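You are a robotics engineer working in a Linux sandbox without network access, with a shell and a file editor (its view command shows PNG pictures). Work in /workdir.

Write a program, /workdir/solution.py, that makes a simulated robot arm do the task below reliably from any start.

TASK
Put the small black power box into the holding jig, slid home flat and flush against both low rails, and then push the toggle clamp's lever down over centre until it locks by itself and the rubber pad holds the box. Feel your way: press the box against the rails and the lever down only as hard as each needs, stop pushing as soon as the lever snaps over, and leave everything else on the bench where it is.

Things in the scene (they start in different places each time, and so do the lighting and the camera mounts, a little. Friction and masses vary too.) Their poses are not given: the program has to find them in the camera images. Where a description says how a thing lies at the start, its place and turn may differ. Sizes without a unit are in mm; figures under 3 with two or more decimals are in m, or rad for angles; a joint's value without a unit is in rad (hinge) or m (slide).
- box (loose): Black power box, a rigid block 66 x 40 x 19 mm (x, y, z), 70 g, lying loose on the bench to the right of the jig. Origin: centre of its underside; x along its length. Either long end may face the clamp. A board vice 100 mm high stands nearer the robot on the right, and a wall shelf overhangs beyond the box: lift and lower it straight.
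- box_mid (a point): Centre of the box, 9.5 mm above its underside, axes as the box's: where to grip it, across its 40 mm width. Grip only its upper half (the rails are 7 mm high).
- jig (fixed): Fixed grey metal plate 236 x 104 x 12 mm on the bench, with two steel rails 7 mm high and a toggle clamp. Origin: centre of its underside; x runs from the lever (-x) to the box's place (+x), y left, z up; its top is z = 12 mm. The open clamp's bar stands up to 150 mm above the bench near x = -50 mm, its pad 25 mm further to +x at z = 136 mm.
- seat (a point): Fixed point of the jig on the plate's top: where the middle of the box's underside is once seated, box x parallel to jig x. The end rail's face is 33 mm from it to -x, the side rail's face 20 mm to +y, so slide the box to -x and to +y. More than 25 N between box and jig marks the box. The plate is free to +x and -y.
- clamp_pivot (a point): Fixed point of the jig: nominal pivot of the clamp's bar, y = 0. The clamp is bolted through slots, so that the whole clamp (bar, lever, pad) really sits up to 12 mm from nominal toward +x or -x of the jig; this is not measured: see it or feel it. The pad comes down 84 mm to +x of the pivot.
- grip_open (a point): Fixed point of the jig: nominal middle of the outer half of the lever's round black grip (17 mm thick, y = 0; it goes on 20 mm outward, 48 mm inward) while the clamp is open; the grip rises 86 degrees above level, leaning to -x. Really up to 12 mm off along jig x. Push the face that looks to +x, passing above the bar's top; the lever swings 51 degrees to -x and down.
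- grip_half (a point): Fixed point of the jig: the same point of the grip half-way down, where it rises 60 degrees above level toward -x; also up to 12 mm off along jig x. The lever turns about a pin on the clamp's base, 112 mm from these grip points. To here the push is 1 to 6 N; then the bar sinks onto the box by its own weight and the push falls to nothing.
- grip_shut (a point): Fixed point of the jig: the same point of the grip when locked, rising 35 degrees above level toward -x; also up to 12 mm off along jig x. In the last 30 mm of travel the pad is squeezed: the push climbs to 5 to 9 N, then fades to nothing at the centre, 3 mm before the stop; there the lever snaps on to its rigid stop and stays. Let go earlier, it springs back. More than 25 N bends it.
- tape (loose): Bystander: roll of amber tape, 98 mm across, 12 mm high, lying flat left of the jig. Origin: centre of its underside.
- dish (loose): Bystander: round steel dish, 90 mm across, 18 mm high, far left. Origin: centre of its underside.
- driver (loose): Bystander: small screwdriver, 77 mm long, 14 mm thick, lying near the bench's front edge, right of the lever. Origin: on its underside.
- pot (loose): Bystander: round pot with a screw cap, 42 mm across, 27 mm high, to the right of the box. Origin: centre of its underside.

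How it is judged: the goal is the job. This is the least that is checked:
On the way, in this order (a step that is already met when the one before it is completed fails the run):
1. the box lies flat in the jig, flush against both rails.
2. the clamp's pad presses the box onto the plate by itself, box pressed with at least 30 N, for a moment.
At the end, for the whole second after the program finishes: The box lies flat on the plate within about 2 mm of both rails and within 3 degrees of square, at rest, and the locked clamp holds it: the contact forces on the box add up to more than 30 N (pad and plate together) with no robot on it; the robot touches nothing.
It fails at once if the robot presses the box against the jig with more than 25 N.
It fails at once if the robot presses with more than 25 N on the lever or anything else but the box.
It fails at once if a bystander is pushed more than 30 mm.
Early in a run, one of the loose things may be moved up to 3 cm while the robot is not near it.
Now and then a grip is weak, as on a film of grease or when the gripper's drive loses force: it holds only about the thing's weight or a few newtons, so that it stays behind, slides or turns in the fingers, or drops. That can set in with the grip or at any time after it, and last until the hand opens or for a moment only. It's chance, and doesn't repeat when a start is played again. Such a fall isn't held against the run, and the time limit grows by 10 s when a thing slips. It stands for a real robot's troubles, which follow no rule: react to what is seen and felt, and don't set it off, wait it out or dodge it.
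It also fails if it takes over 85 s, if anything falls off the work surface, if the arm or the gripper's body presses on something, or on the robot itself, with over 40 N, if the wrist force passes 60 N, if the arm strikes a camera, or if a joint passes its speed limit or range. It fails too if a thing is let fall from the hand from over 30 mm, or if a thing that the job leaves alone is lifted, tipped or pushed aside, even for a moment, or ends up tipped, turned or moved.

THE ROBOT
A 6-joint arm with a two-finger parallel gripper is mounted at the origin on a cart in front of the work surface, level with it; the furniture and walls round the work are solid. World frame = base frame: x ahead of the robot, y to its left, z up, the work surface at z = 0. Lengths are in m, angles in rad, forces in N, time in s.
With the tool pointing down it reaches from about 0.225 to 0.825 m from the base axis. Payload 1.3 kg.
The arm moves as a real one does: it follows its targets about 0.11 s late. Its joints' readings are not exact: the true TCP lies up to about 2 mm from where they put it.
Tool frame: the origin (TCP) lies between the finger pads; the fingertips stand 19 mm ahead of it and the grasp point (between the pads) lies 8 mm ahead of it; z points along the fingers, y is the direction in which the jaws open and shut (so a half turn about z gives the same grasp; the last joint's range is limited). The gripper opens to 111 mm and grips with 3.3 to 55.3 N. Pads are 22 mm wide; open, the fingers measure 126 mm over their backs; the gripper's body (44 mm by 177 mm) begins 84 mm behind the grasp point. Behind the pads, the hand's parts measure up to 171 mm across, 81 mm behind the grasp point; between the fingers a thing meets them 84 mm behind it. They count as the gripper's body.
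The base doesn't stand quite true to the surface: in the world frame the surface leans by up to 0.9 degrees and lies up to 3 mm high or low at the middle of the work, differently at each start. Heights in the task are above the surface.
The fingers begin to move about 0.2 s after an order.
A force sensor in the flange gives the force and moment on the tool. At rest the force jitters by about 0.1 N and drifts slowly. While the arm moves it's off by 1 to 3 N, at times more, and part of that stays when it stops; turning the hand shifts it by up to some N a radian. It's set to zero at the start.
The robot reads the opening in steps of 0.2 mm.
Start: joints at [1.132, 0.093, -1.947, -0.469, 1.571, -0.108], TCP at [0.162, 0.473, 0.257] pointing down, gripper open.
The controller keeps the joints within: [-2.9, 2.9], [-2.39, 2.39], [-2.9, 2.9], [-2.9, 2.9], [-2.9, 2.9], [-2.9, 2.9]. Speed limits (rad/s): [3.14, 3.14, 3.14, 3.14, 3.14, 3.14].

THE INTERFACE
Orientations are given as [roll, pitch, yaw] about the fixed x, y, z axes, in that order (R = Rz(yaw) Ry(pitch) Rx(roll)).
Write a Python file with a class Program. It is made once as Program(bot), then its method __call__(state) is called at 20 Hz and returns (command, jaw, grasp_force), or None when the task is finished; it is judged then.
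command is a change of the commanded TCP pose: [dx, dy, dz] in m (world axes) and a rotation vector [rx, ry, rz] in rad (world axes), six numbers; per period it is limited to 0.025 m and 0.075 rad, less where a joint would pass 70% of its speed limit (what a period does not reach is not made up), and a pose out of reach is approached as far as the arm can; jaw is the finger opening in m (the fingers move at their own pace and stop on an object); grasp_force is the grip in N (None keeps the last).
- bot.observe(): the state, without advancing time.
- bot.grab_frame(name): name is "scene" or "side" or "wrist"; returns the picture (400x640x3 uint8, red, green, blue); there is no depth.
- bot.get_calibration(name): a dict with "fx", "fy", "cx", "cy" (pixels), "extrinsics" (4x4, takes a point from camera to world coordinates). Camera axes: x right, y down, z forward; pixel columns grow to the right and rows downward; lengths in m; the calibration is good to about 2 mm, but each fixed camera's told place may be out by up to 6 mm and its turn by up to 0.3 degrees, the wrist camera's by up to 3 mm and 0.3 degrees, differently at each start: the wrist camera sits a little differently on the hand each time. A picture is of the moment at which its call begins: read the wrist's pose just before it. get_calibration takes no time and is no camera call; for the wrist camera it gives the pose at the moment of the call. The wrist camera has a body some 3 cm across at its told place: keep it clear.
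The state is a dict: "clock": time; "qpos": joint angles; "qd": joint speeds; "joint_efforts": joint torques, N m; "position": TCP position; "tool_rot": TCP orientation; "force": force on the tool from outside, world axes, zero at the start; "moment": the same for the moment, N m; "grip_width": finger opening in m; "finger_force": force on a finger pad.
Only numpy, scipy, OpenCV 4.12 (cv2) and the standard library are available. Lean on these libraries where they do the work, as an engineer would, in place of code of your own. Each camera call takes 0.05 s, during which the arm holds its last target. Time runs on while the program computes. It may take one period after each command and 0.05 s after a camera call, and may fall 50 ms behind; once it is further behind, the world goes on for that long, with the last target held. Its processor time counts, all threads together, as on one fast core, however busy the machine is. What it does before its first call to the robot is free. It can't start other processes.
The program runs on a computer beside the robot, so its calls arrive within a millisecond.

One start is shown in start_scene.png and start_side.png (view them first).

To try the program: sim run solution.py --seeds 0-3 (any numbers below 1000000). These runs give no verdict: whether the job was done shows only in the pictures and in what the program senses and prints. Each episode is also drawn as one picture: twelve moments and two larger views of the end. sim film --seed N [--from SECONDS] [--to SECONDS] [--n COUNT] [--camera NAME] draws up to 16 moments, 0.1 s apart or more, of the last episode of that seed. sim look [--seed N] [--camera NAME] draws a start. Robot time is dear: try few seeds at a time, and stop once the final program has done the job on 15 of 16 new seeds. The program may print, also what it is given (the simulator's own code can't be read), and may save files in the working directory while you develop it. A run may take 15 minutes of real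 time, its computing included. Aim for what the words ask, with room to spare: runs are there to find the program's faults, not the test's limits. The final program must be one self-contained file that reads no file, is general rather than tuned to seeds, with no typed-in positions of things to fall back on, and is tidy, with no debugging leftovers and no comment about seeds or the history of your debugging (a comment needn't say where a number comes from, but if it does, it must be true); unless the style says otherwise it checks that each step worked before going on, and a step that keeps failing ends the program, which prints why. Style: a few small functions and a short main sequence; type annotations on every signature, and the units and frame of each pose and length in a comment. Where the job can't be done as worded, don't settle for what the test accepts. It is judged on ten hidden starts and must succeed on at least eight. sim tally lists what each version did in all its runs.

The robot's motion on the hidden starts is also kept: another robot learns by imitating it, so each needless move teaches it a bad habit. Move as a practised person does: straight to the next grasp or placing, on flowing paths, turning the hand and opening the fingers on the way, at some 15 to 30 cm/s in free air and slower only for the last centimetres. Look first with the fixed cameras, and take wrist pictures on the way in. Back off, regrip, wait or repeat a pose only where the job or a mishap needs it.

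View /workdir/start_scene.png

View /workdir/start_side.png

```bash
cd /workdir; ls -la; sim --help; sim run --help; sim look --help; sim film --help; nproc; python3 -c "import matplotlib; print(matplotlib.__version__)"
```

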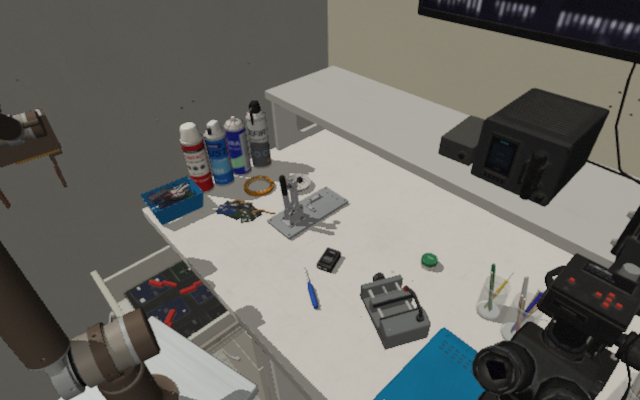

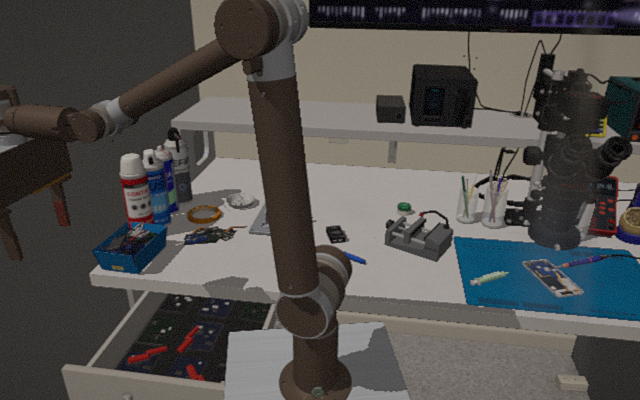

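```text
total 788
drwxr-xr-x  3 agent agent   4096 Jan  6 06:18 .
drwxr-xr-x 23 root  root    4096 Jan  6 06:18 ..
drwxr-xr-x  2 agent agent   4096 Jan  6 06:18 pics
-rw-r--r--  1 agent agent 322370 Jan  1  1970 start_scene.png
-rw-r--r--  1 agent agent 469547 Jan  1  1970 start_side.png
usage: sim [-h] {run,look,film,tally} ...

positional arguments:
  {run,look,film,tally}

options:
  -h, --help            show this help message and exit
usage: sim run [-h] [--seeds SEEDS] [--film] program

positional arguments:
  program

options:
  -h, --help     show this help message and exit
  --seeds SEEDS
  --film
usage: sim look [-h] [--seed SEED] [--camera CAMERA]

options:
  -h, --help       show this help message and exit
  --seed SEED
  --camera CAMERA
usage: sim film [-h] [--seed SEED] [--from START] [--to STOP] [--n N]
                [--camera CAMERA]

options:
  -h, --help       show this help message and exit
  --seed SEED
  --from START
  --to STOP
  --n N
  --camera CAMERA
4
Traceback (most recent call last):
  File "<string>", line 1, in <module>
    import matplotlib; print(matplotlib.__version__)
    ^^^^^^^^^^^^^^^^^
ModuleNotFoundError: No module named 'matplotlib'
```

```bash
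cd /workdir; mkdir -p dev; cat > dev/cap.py <<'E'
import numpy as np, cv2, pickle, os, glob
class Program:
    def __init__(s, bot):
        s.bot=bot
    def __call__(s, st):
        d={'st':st}
        for c in ('scene','side','wrist'):
            d[c+'_cal']=s.bot.get_calibration(c); d[c]=s.bot.grab_frame(c)
        n=len(glob.glob('/workdir/dev/start_*.pkl'))
        pickle.dump(d,open(f'/workdir/dev/start_{n}.pkl','wb'))
        np.set_printoptions(precision=4,suppress=True)
        if n<2:
            print(st)
            for c in ('scene','side','wrist'): print(c,d[c+'_cal'])
        return None
E
time sim run dev/cap.py --seeds 0-1; ls dev pics; sim look --seed 2; sim tally
```

```text
seed 0: ran (1.45 s)
  peaks (forces smoothed over 0.04 s; joint_speed as a share of its limit): {'wrist_N': 0.04, 'joint_speed': 0.0}
  printed:
    {'clock': 0.0, 'qpos': array([ 1.1327,  0.0928, -1.9476, -0.4594,  1.5737, -0.1076]), 'qd': array([ 0.0004, -0.0011,  0.0003, -0.0004, -0.0024,  0.    ]), 'joint_efforts': array([ -0.0206, -16.6155,  11.9954,  -1.6362,  -0.0032,   0.003 ]), 'position': array([0.1608, 0.4712, 0.2558]), 'tool_rot': array([-3.1377,  0.0099,  1.2403]), 'force': array([0., 0., 0.]), 'moment': array([-0.0001, -0.0011,  0.0006]), 'finger_force': 0.0, 'grip_width': 0.1111}
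    scene {'fx': 400.6938503046261, 'fy': 400.6938503046261, 'cx': 323.1188599953041, 'cy': 201.88774468716295, 'extrinsics': array([[ 0.5279, -0.5523,  0.6452, -0.0993],
           [-0.8486, -0.3129,  0.4265, -0.5029],
           [-0.0336, -0.7727, -0.6339,  0.7595],
           [ 0.    ,  0.    ,  0.    ,  1.    ]])}
    side {'fx': 483.73975628349757, 'fy': 483.73975628349757, 'cx': 318.09188792465955, 'cy': 193.71120706825081, 'extrinsics': array([[-0.1155, -0.3944,  0.9116, -0.6479],
           [-0.9929,  0.0709, -0.0952,  0.0567],
           [-0.0271, -0.9162, -0.3998,  0.6466],
           [ 0.    ,  0.    ,  0.    ,  1.    ]])}
    wrist {'fx': 343.15453451323, 'fy': 343.15453451323, 'cx': 323.83953160340315, 'cy': 196.09082262309036, 'extrinsics': array([[ 0.9462, -0.3082, -0.0986,  0.1947],
           [-0.3235, -0.9043, -0.2786,  0.5466],
           [-0.0033,  0.2955, -0.9553,  0.402 ],
           [ 0.    ,  0.    ,  0.    ,  1.    ]])}
seed 1: ran (1.45 s)
  peaks (forces smoothed over 0.04 s; joint_speed as a share of its limit): {'wrist_N': 0.06, 'joint_speed': 0.0}
  printed:
    {'clock': 0.0, 'qpos': array([ 1.1367,  0.0928, -1.9476, -0.4595,  1.5768, -0.1076]), 'qd': array([-0.0021, -0.0001,  0.0005, -0.0002,  0.0033,  0.0021]), 'joint_efforts': array([ -0.1236, -16.4213,  12.0676,  -1.6399,  -0.0179,   0.0071]), 'position': array([0.1583, 0.4722, 0.2558]), 'tool_rot': array([-3.1346,  0.0094,  1.2443]), 'force': array([0., 0., 0.]), 'moment': array([0.0124, 0.0083, 0.0047]), 'finger_force': 0.0, 'grip_width': 0.1111}
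    scene {'fx': 400.6938503046261, 'fy': 400.6938503046261, 'cx': 323.1188599953041, 'cy': 201.88774468716295, 'extrinsics': array([[ 0.5397, -0.5417,  0.6444, -0.0738],
           [-0.8418, -0.3383,  0.4207, -0.4775],
           [-0.0099, -0.7695, -0.6386,  0.7713],
           [ 0.    ,  0.    ,  0.    ,  1.    ]])}
    side {'fx': 483.73975628349757, 'fy': 483.73975628349757, 'cx': 318.09188792465955, 'cy': 193.71120706825081, 'extrinsics': array([[-0.1246, -0.4319,  0.8933, -0.6221],
           [-0.9922,  0.0588, -0.1099,  0.0677],
           [-0.0051, -0.9   , -0.4358,  0.6805],
           [ 0.    ,  0.    ,  0.    ,  1.    ]])}
    wrist {'fx': 343.15453451323, 'fy': 343.15453451323, 'cx': 323.83953160340315, 'cy': 196.09082262309036, 'extrinsics': array([[ 0.9475, -0.3037, -0.1001,  0.1923],
           [-0.3197, -0.9059, -0.2776,  0.5475],
           [-0.0064,  0.295 , -0.9555,  0.4021],
           [ 0.    ,  0.    ,  0.    ,  1.    ]])}
2 run
dev:
cap.py
start_0.pkl
start_1.pkl

pics:
picture: /workdir/pics/look_1.png
version 1, dev/cap.py: 2 runs, on seeds 0-1; peak wrist force 0 N, highest fall 0 mm, largest shift of a thing to be left alone 0 mm
The program as it stands hasn't run.

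real	0m18.714s
user	0m0.058s
sys	0m0.030s
```

```bash
cd /workdir; sim run dev/cap.py --seeds 2-7 | grep seed; ls pics; cat > dev/m.py <<'E'
import pickle,cv2,numpy as np
ims=[];sd=[]
for n in range(8):
    d=pickle.load(open(f'dev/start_{n}.pkl','rb'))
    c=d['scene_cal'];T=np.linalg.inv(c['extrinsics']);p=T@[.5,.08,0,1];u,v=int(c['fx']*p[0]/p[2]+c['cx']),int(c['fy']*p[1]/p[2]+c['cy'])
    print(u,v)
    ims.append(cv2.resize(d['scene'][v-70:v+70,u-80:u+80,::-1],None,fx=3,fy=3,interpolation=cv2.INTER_CUBIC))
    sd.append(cv2.resize(d['side'][150:290,220:380,::-1],None,fx=3,fy=3,interpolation=cv2.INTER_CUBIC))
cv2.imwrite('dev/a.png',np.vstack([np.hstack(ims[:4]),np.hstack(ims[4:])]))
cv2.imwrite('dev/b.png',np.vstack([np.hstack(sd[:4]),np.hstack(sd[4:])]))
cv2.imwrite('dev/c.png',d['wrist'][...,::-1])
E
python3 dev/m.py
```

View /workdir/dev/a.png

View /workdir/dev/b.png

View /workdir/dev/c.png

```text
seed 2: ran (1.45 s)
seed 3: ran (1.45 s)
seed 4: ran (1.45 s)
seed 5: ran (1.45 s)
seed 6: ran (1.45 s)
seed 7: ran (1.45 s)
look_1.png
267 236
268 228
266 226
273 230
268 244
266 229
269 240
263 239
```

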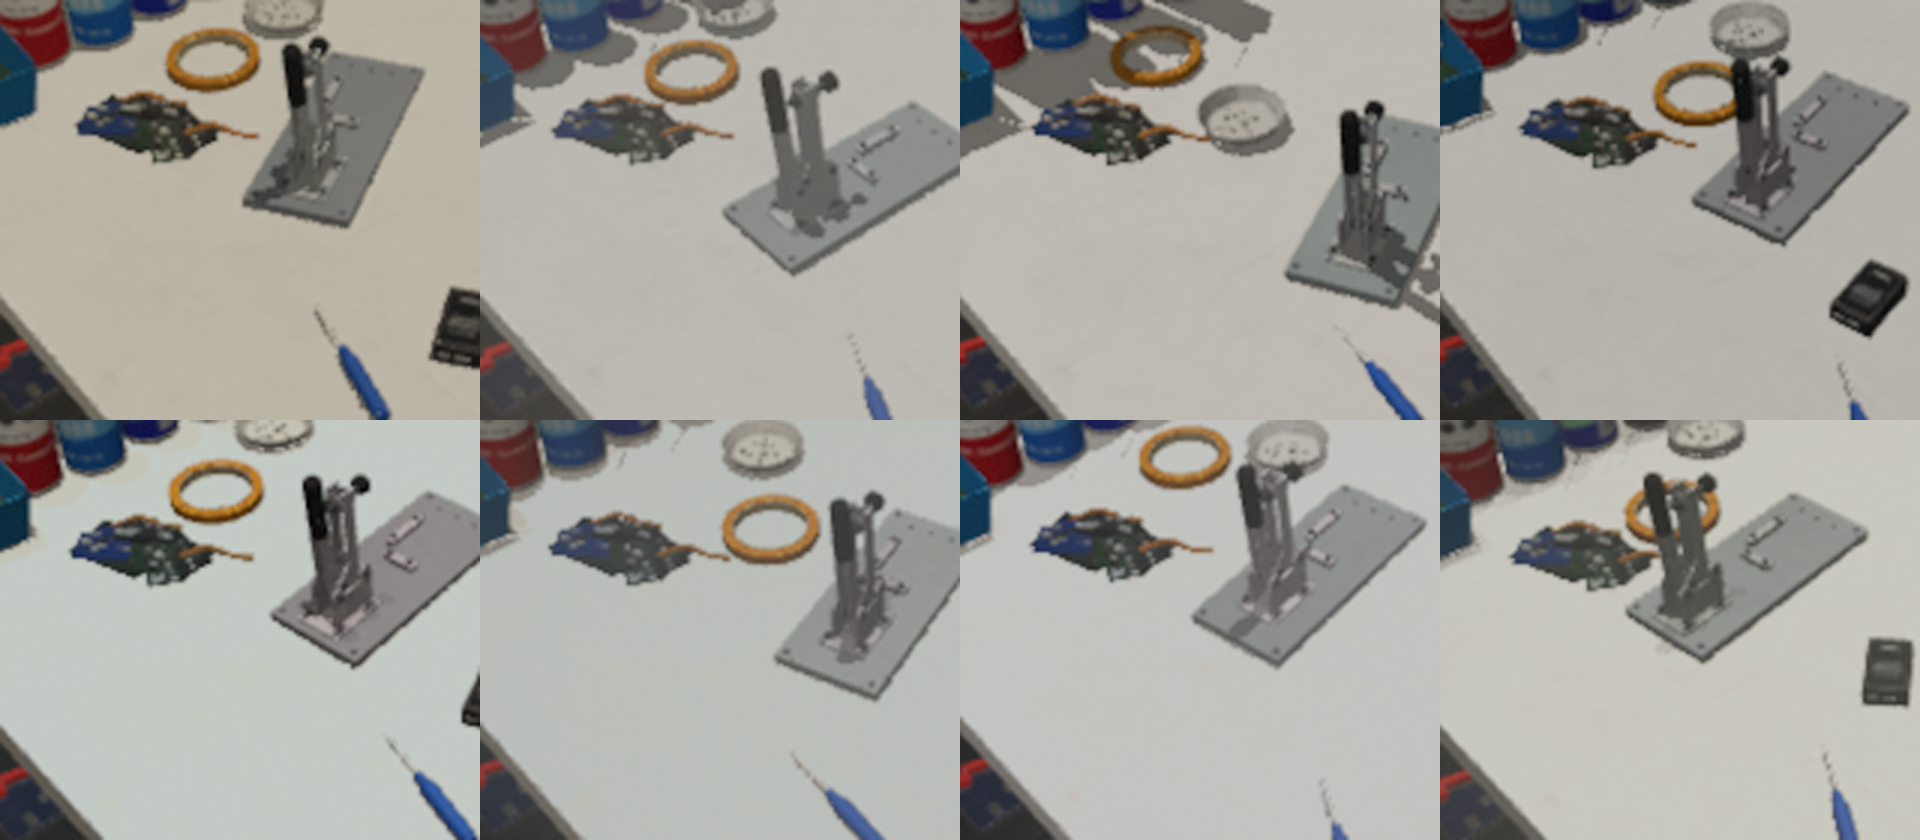

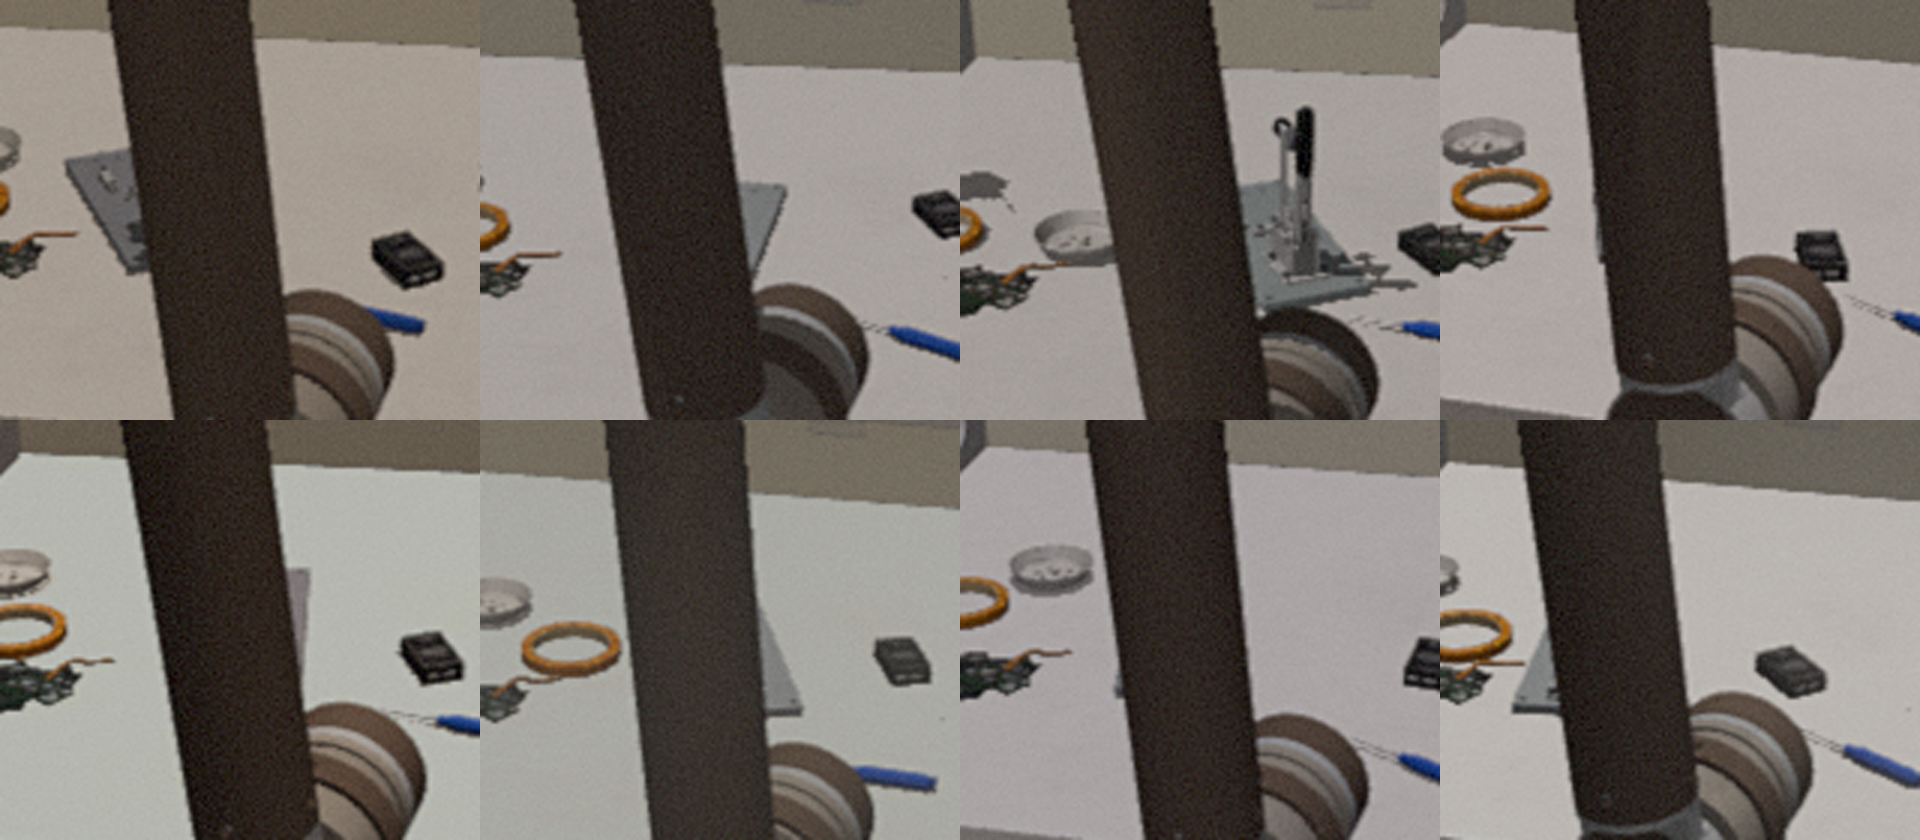

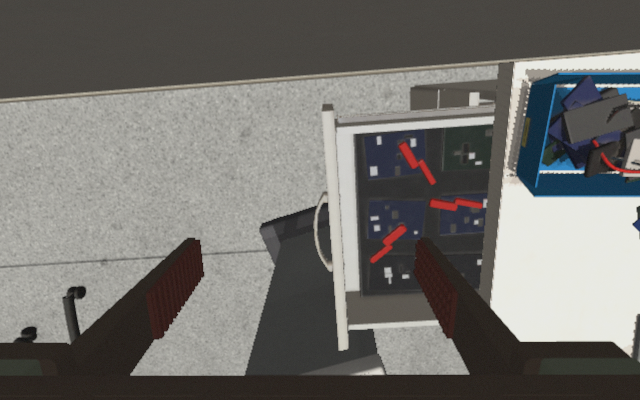

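```bash
cd /workdir; cat > dev/u.py <<'E'
import pickle,cv2,numpy as np
def proj(c,P):
    T=np.linalg.inv(c['extrinsics']);p=np.asarray(P)@T[:3,:3].T+T[:3,3]
    return np.stack([c['fx']*p[...,0]/p[...,2]+c['cx'],c['fy']*p[...,1]/p[...,2]+c['cy']],-1)
def top(im,c,x0,x1,y0,y1,z,res):
    X,Y=np.meshgrid(np.arange(x1,x0,-res),np.arange(y1,y0,-res),indexing='ij')
    uv=proj(c,np.stack([X,Y,X*0+z],-1)).astype(np.float32)
    return cv2.remap(im,uv[...,0],uv[...,1],cv2.INTER_CUBIC)
E
cat > dev/m.py <<'E'
from u import *
ims=[]
for n in range(8):
    d=pickle.load(open(f'dev/start_{n}.pkl','rb'))
    t=top(d['scene'],d['scene_cal'],.3,.95,-.4,.35,0.0,.0015)[...,::-1].copy()
    for x in np.arange(.3,.95,.1):
        cv2.line(t,(0,int((.95-x)/.0015)),(600,int((.95-x)/.0015)),(0,0,255),1);cv2.putText(t,'%.1f'%x,(0,int((.95-x)/.0015)),0,.4,(0,0,255))
    for y in np.arange(-.4,.35,.1):
        cv2.line(t,(int((.35-y)/.0015),0),(int((.35-y)/.0015),600),(0,0,255),1);cv2.putText(t,'%.1f'%y,(int((.35-y)/.0015),10),0,.4,(0,0,255))
    ims.append(t)
cv2.imwrite('dev/a.png',np.vstack([np.hstack(ims[:4]),np.hstack(ims[4:])]))
from scipy.spatial.transform import Rotation as R
np.set_printoptions(precision=4,suppress=True)
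for n in range(3):
    d=pickle.load(open(f'dev/start_{n}.pkl','rb'))
    T=np.eye(4);T[:3,:3]=R.from_euler('xyz',d['st']['tool_rot']).as_matrix();T[:3,3]=d['st']['position']
    print(np.linalg.inv(T)@d['wrist_cal']['extrinsics'])
E
python3 dev/m.py
```

View /workdir/dev/a.png

```text
[[ 0.0011 -0.9582 -0.286   0.0809]
 [ 1.      0.0009  0.0009  0.0069]
 [-0.0006 -0.286   0.9582 -0.1471]
 [ 0.      0.      0.      1.    ]]
[[ 0.0011 -0.9582 -0.2861  0.0809]
 [ 1.      0.0008  0.0009  0.0069]
 [-0.0006 -0.2861  0.9582 -0.1471]
 [ 0.      0.      0.      1.    ]]
[[ 0.001  -0.9579 -0.287   0.0808]
 [ 1.      0.0009  0.0006  0.007 ]
 [-0.0003 -0.287   0.9579 -0.1467]
 [ 0.      0.      0.      1.    ]]
```

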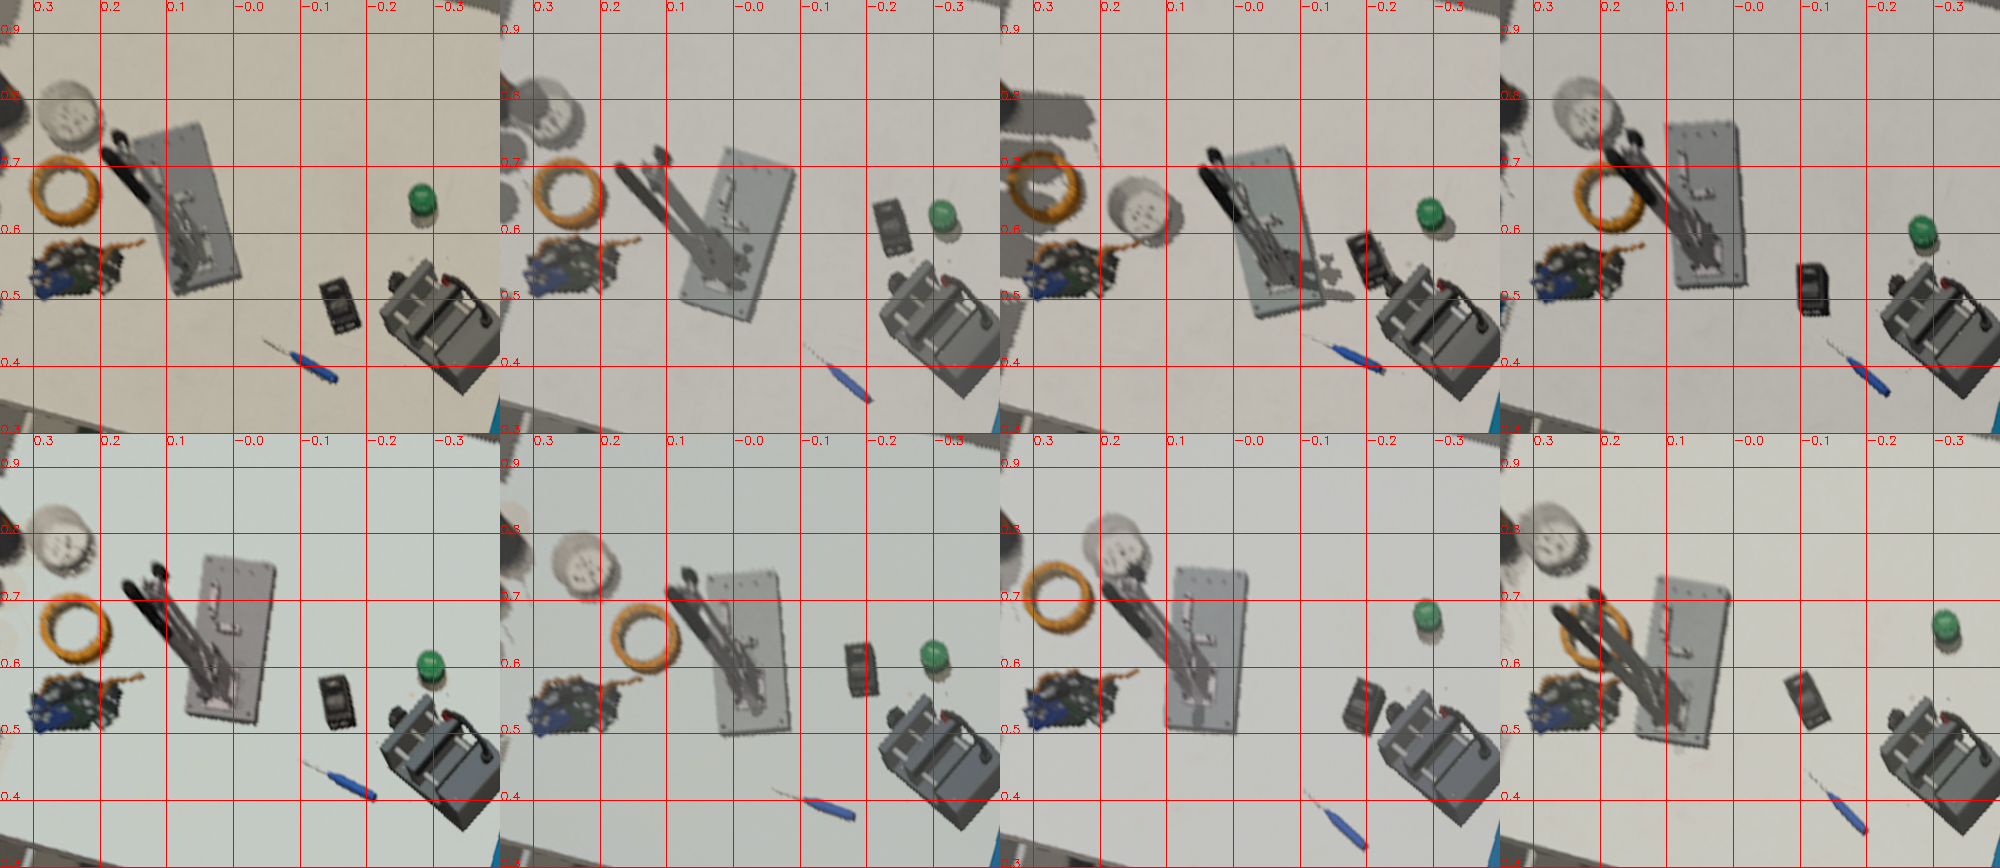

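```bash
cd /workdir; cat > dev/fly.py <<'E'
import numpy as np, cv2, pickle, os, glob
from scipy.spatial.transform import Rotation as R
class Program:
    def __init__(s, bot):
        s.bot=bot; s.g=s.main(); s.fr=[]; s.log=[]
    def __call__(s, st):
        s.st=st; s.log.append(st)
        return next(s.g,None)
    def snap(s,cams=('wrist',)):
        for c in cams:
            s.fr.append((c,s.bot.observe(),s.bot.get_calibration(c),s.bot.grab_frame(c)))
    def go(s,p,yaw,T,pitch=0,n=0):
        R1=R.from_euler('xyz',[np.pi,pitch,yaw]); rv=(R1*s.R.inv()).as_rotvec(); d=np.array(p)-s.p
        N=int(T*20); t=np.linspace(0,1,N+1); w=np.diff(t*t*(3-2*t))
        for i,k in enumerate(w):
            yield np.r_[d*k,rv*k],.111,None
            if n and i%n==n-1 and i>N/2: s.snap()
        s.p=np.array(p); s.R=R1
        for i in range(8): yield np.zeros(6),.111,None
        print(p,s.st['position'].round(4),s.st['tool_rot'].round(3),s.st['force'].round(2),s.st['qpos'].round(2))
    def main(s):
        s.p=s.st['position'].copy(); s.R=R.from_euler('xyz',s.st['tool_rot'])
        s.snap(('scene',))
        yield from s.go([.58,.04,.24],0,3.2,n=6); s.snap(('wrist','scene','side'))
        yield from s.go([.64,.04,.22],0,.8); s.snap()
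        yield from s.go([.60,-.10,.22],0,1.); s.snap(('wrist','scene','side'))
        yield from s.go([.58,-.05,.22],-1.57,2.); s.snap(('wrist','scene','side'))
        yield from s.go([.56,-.16,.14],0,2.); s.snap(('wrist','scene','side'))
        n=len(glob.glob('/workdir/dev/fly_*.pkl'))
        pickle.dump((s.fr,s.log),open(f'/workdir/dev/fly_{n}.pkl','wb'))
E
sim run dev/fly.py --seeds 3-4; ls pics; cat > dev/m.py <<'E'
from u import *
import sys
fr,log=pickle.load(open(sys.argv[1],'rb'))
ims=[f[3][...,::-1] for f in fr if f[0]=='wrist'][-9:]
cv2.imwrite('dev/a.png',np.vstack([np.hstack(ims[i:i+3]) for i in (0,3,6)]))
ims=[f[3][...,::-1] for f in fr if f[0]!='wrist'][-6:]
cv2.imwrite('dev/b.png',np.vstack([np.hstack(ims[i::2]) for i in (0,1)]))
E
python3 dev/m.py dev/fly_0.pkl
```

View /workdir/dev/a.png

View /workdir/dev/b.png

```text
seed 3: ran (13.25 s)
  peaks (forces smoothed over 0.04 s; joint_speed as a share of its limit): {'wrist_N': 3.23, 'joint_speed': 0.43}
  printed:
    [0.58, 0.04, 0.24] [0.5787 0.0455 0.2447] [-3.139 -0.017  0.005] [ 0.05 -1.5  -0.25] [-0.02  0.29 -1.76 -0.49  1.57 -0.02]
    [0.64, 0.04, 0.22] [0.6389 0.0444 0.2248] [-3.138e+00 -1.700e-02  3.000e-03] [ 0.04 -1.69 -0.55] [-0.02  0.44 -1.59 -0.48  1.58 -0.02]
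    [0.6, -0.1, 0.22] [ 0.5986 -0.0963  0.2247] [-3.137e+00 -1.700e-02  1.000e-03] [ 0.2  -1.5   0.08] [-0.25  0.37 -1.71 -0.52  1.58 -0.25]
    [0.58, -0.05, 0.22] [ 0.5792 -0.042   0.225 ] [-3.136 -0.016 -1.562] [-1.76 -2.51 -0.22] [-0.16  0.31 -1.78 -0.53  1.56  1.4 ]
    [0.56, -0.16, 0.14] [ 0.5588 -0.1546  0.1454] [-3.139 -0.018  0.008] [-0.04 -1.6  -0.38] [-0.37  0.43 -1.9  -0.77  1.58 -0.37]
seed 4: ran (13.25 s)
  peaks (forces smoothed over 0.04 s; joint_speed as a share of its limit): {'wrist_N': 3.25, 'joint_speed': 0.43}
  printed:
    [0.58, 0.04, 0.24] [0.5828 0.0445 0.2447] [ 3.136e+00 -1.600e-02  1.000e-03] [ 0.09  4.55 -0.37] [-0.01  0.3  -1.74 -0.48  1.57 -0.01]
    [0.64, 0.04, 0.22] [0.6429 0.0427 0.2248] [ 3.134e+00 -1.600e-02 -1.000e-03] [ 0.13  4.45 -0.27] [-0.01  0.45 -1.58 -0.47  1.56 -0.01]
    [0.6, -0.1, 0.22] [ 0.6029 -0.0965  0.2247] [ 3.135 -0.016 -0.   ] [ 0.4   3.87 -0.04] [-0.25  0.37 -1.69 -0.52  1.57 -0.25]
    [0.58, -0.05, 0.22] [ 0.583  -0.0466  0.225 ] [ 3.136 -0.015 -1.572] [5.3  4.69 0.18] [-0.17  0.32 -1.76 -0.51  1.55  1.41]
    [0.56, -0.16, 0.14] [ 0.5629 -0.1562  0.1454] [ 3.133 -0.016  0.004] [0.55 4.31 0.09] [-0.36  0.44 -1.89 -0.77  1.57 -0.37]
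seed 3 drawn, picture: /workdir/pics/film_10_3.png
seed 4 drawn, picture: /workdir/pics/film_10_4.png
2 run
film_10_3.png
film_10_4.png
look_1.png
```

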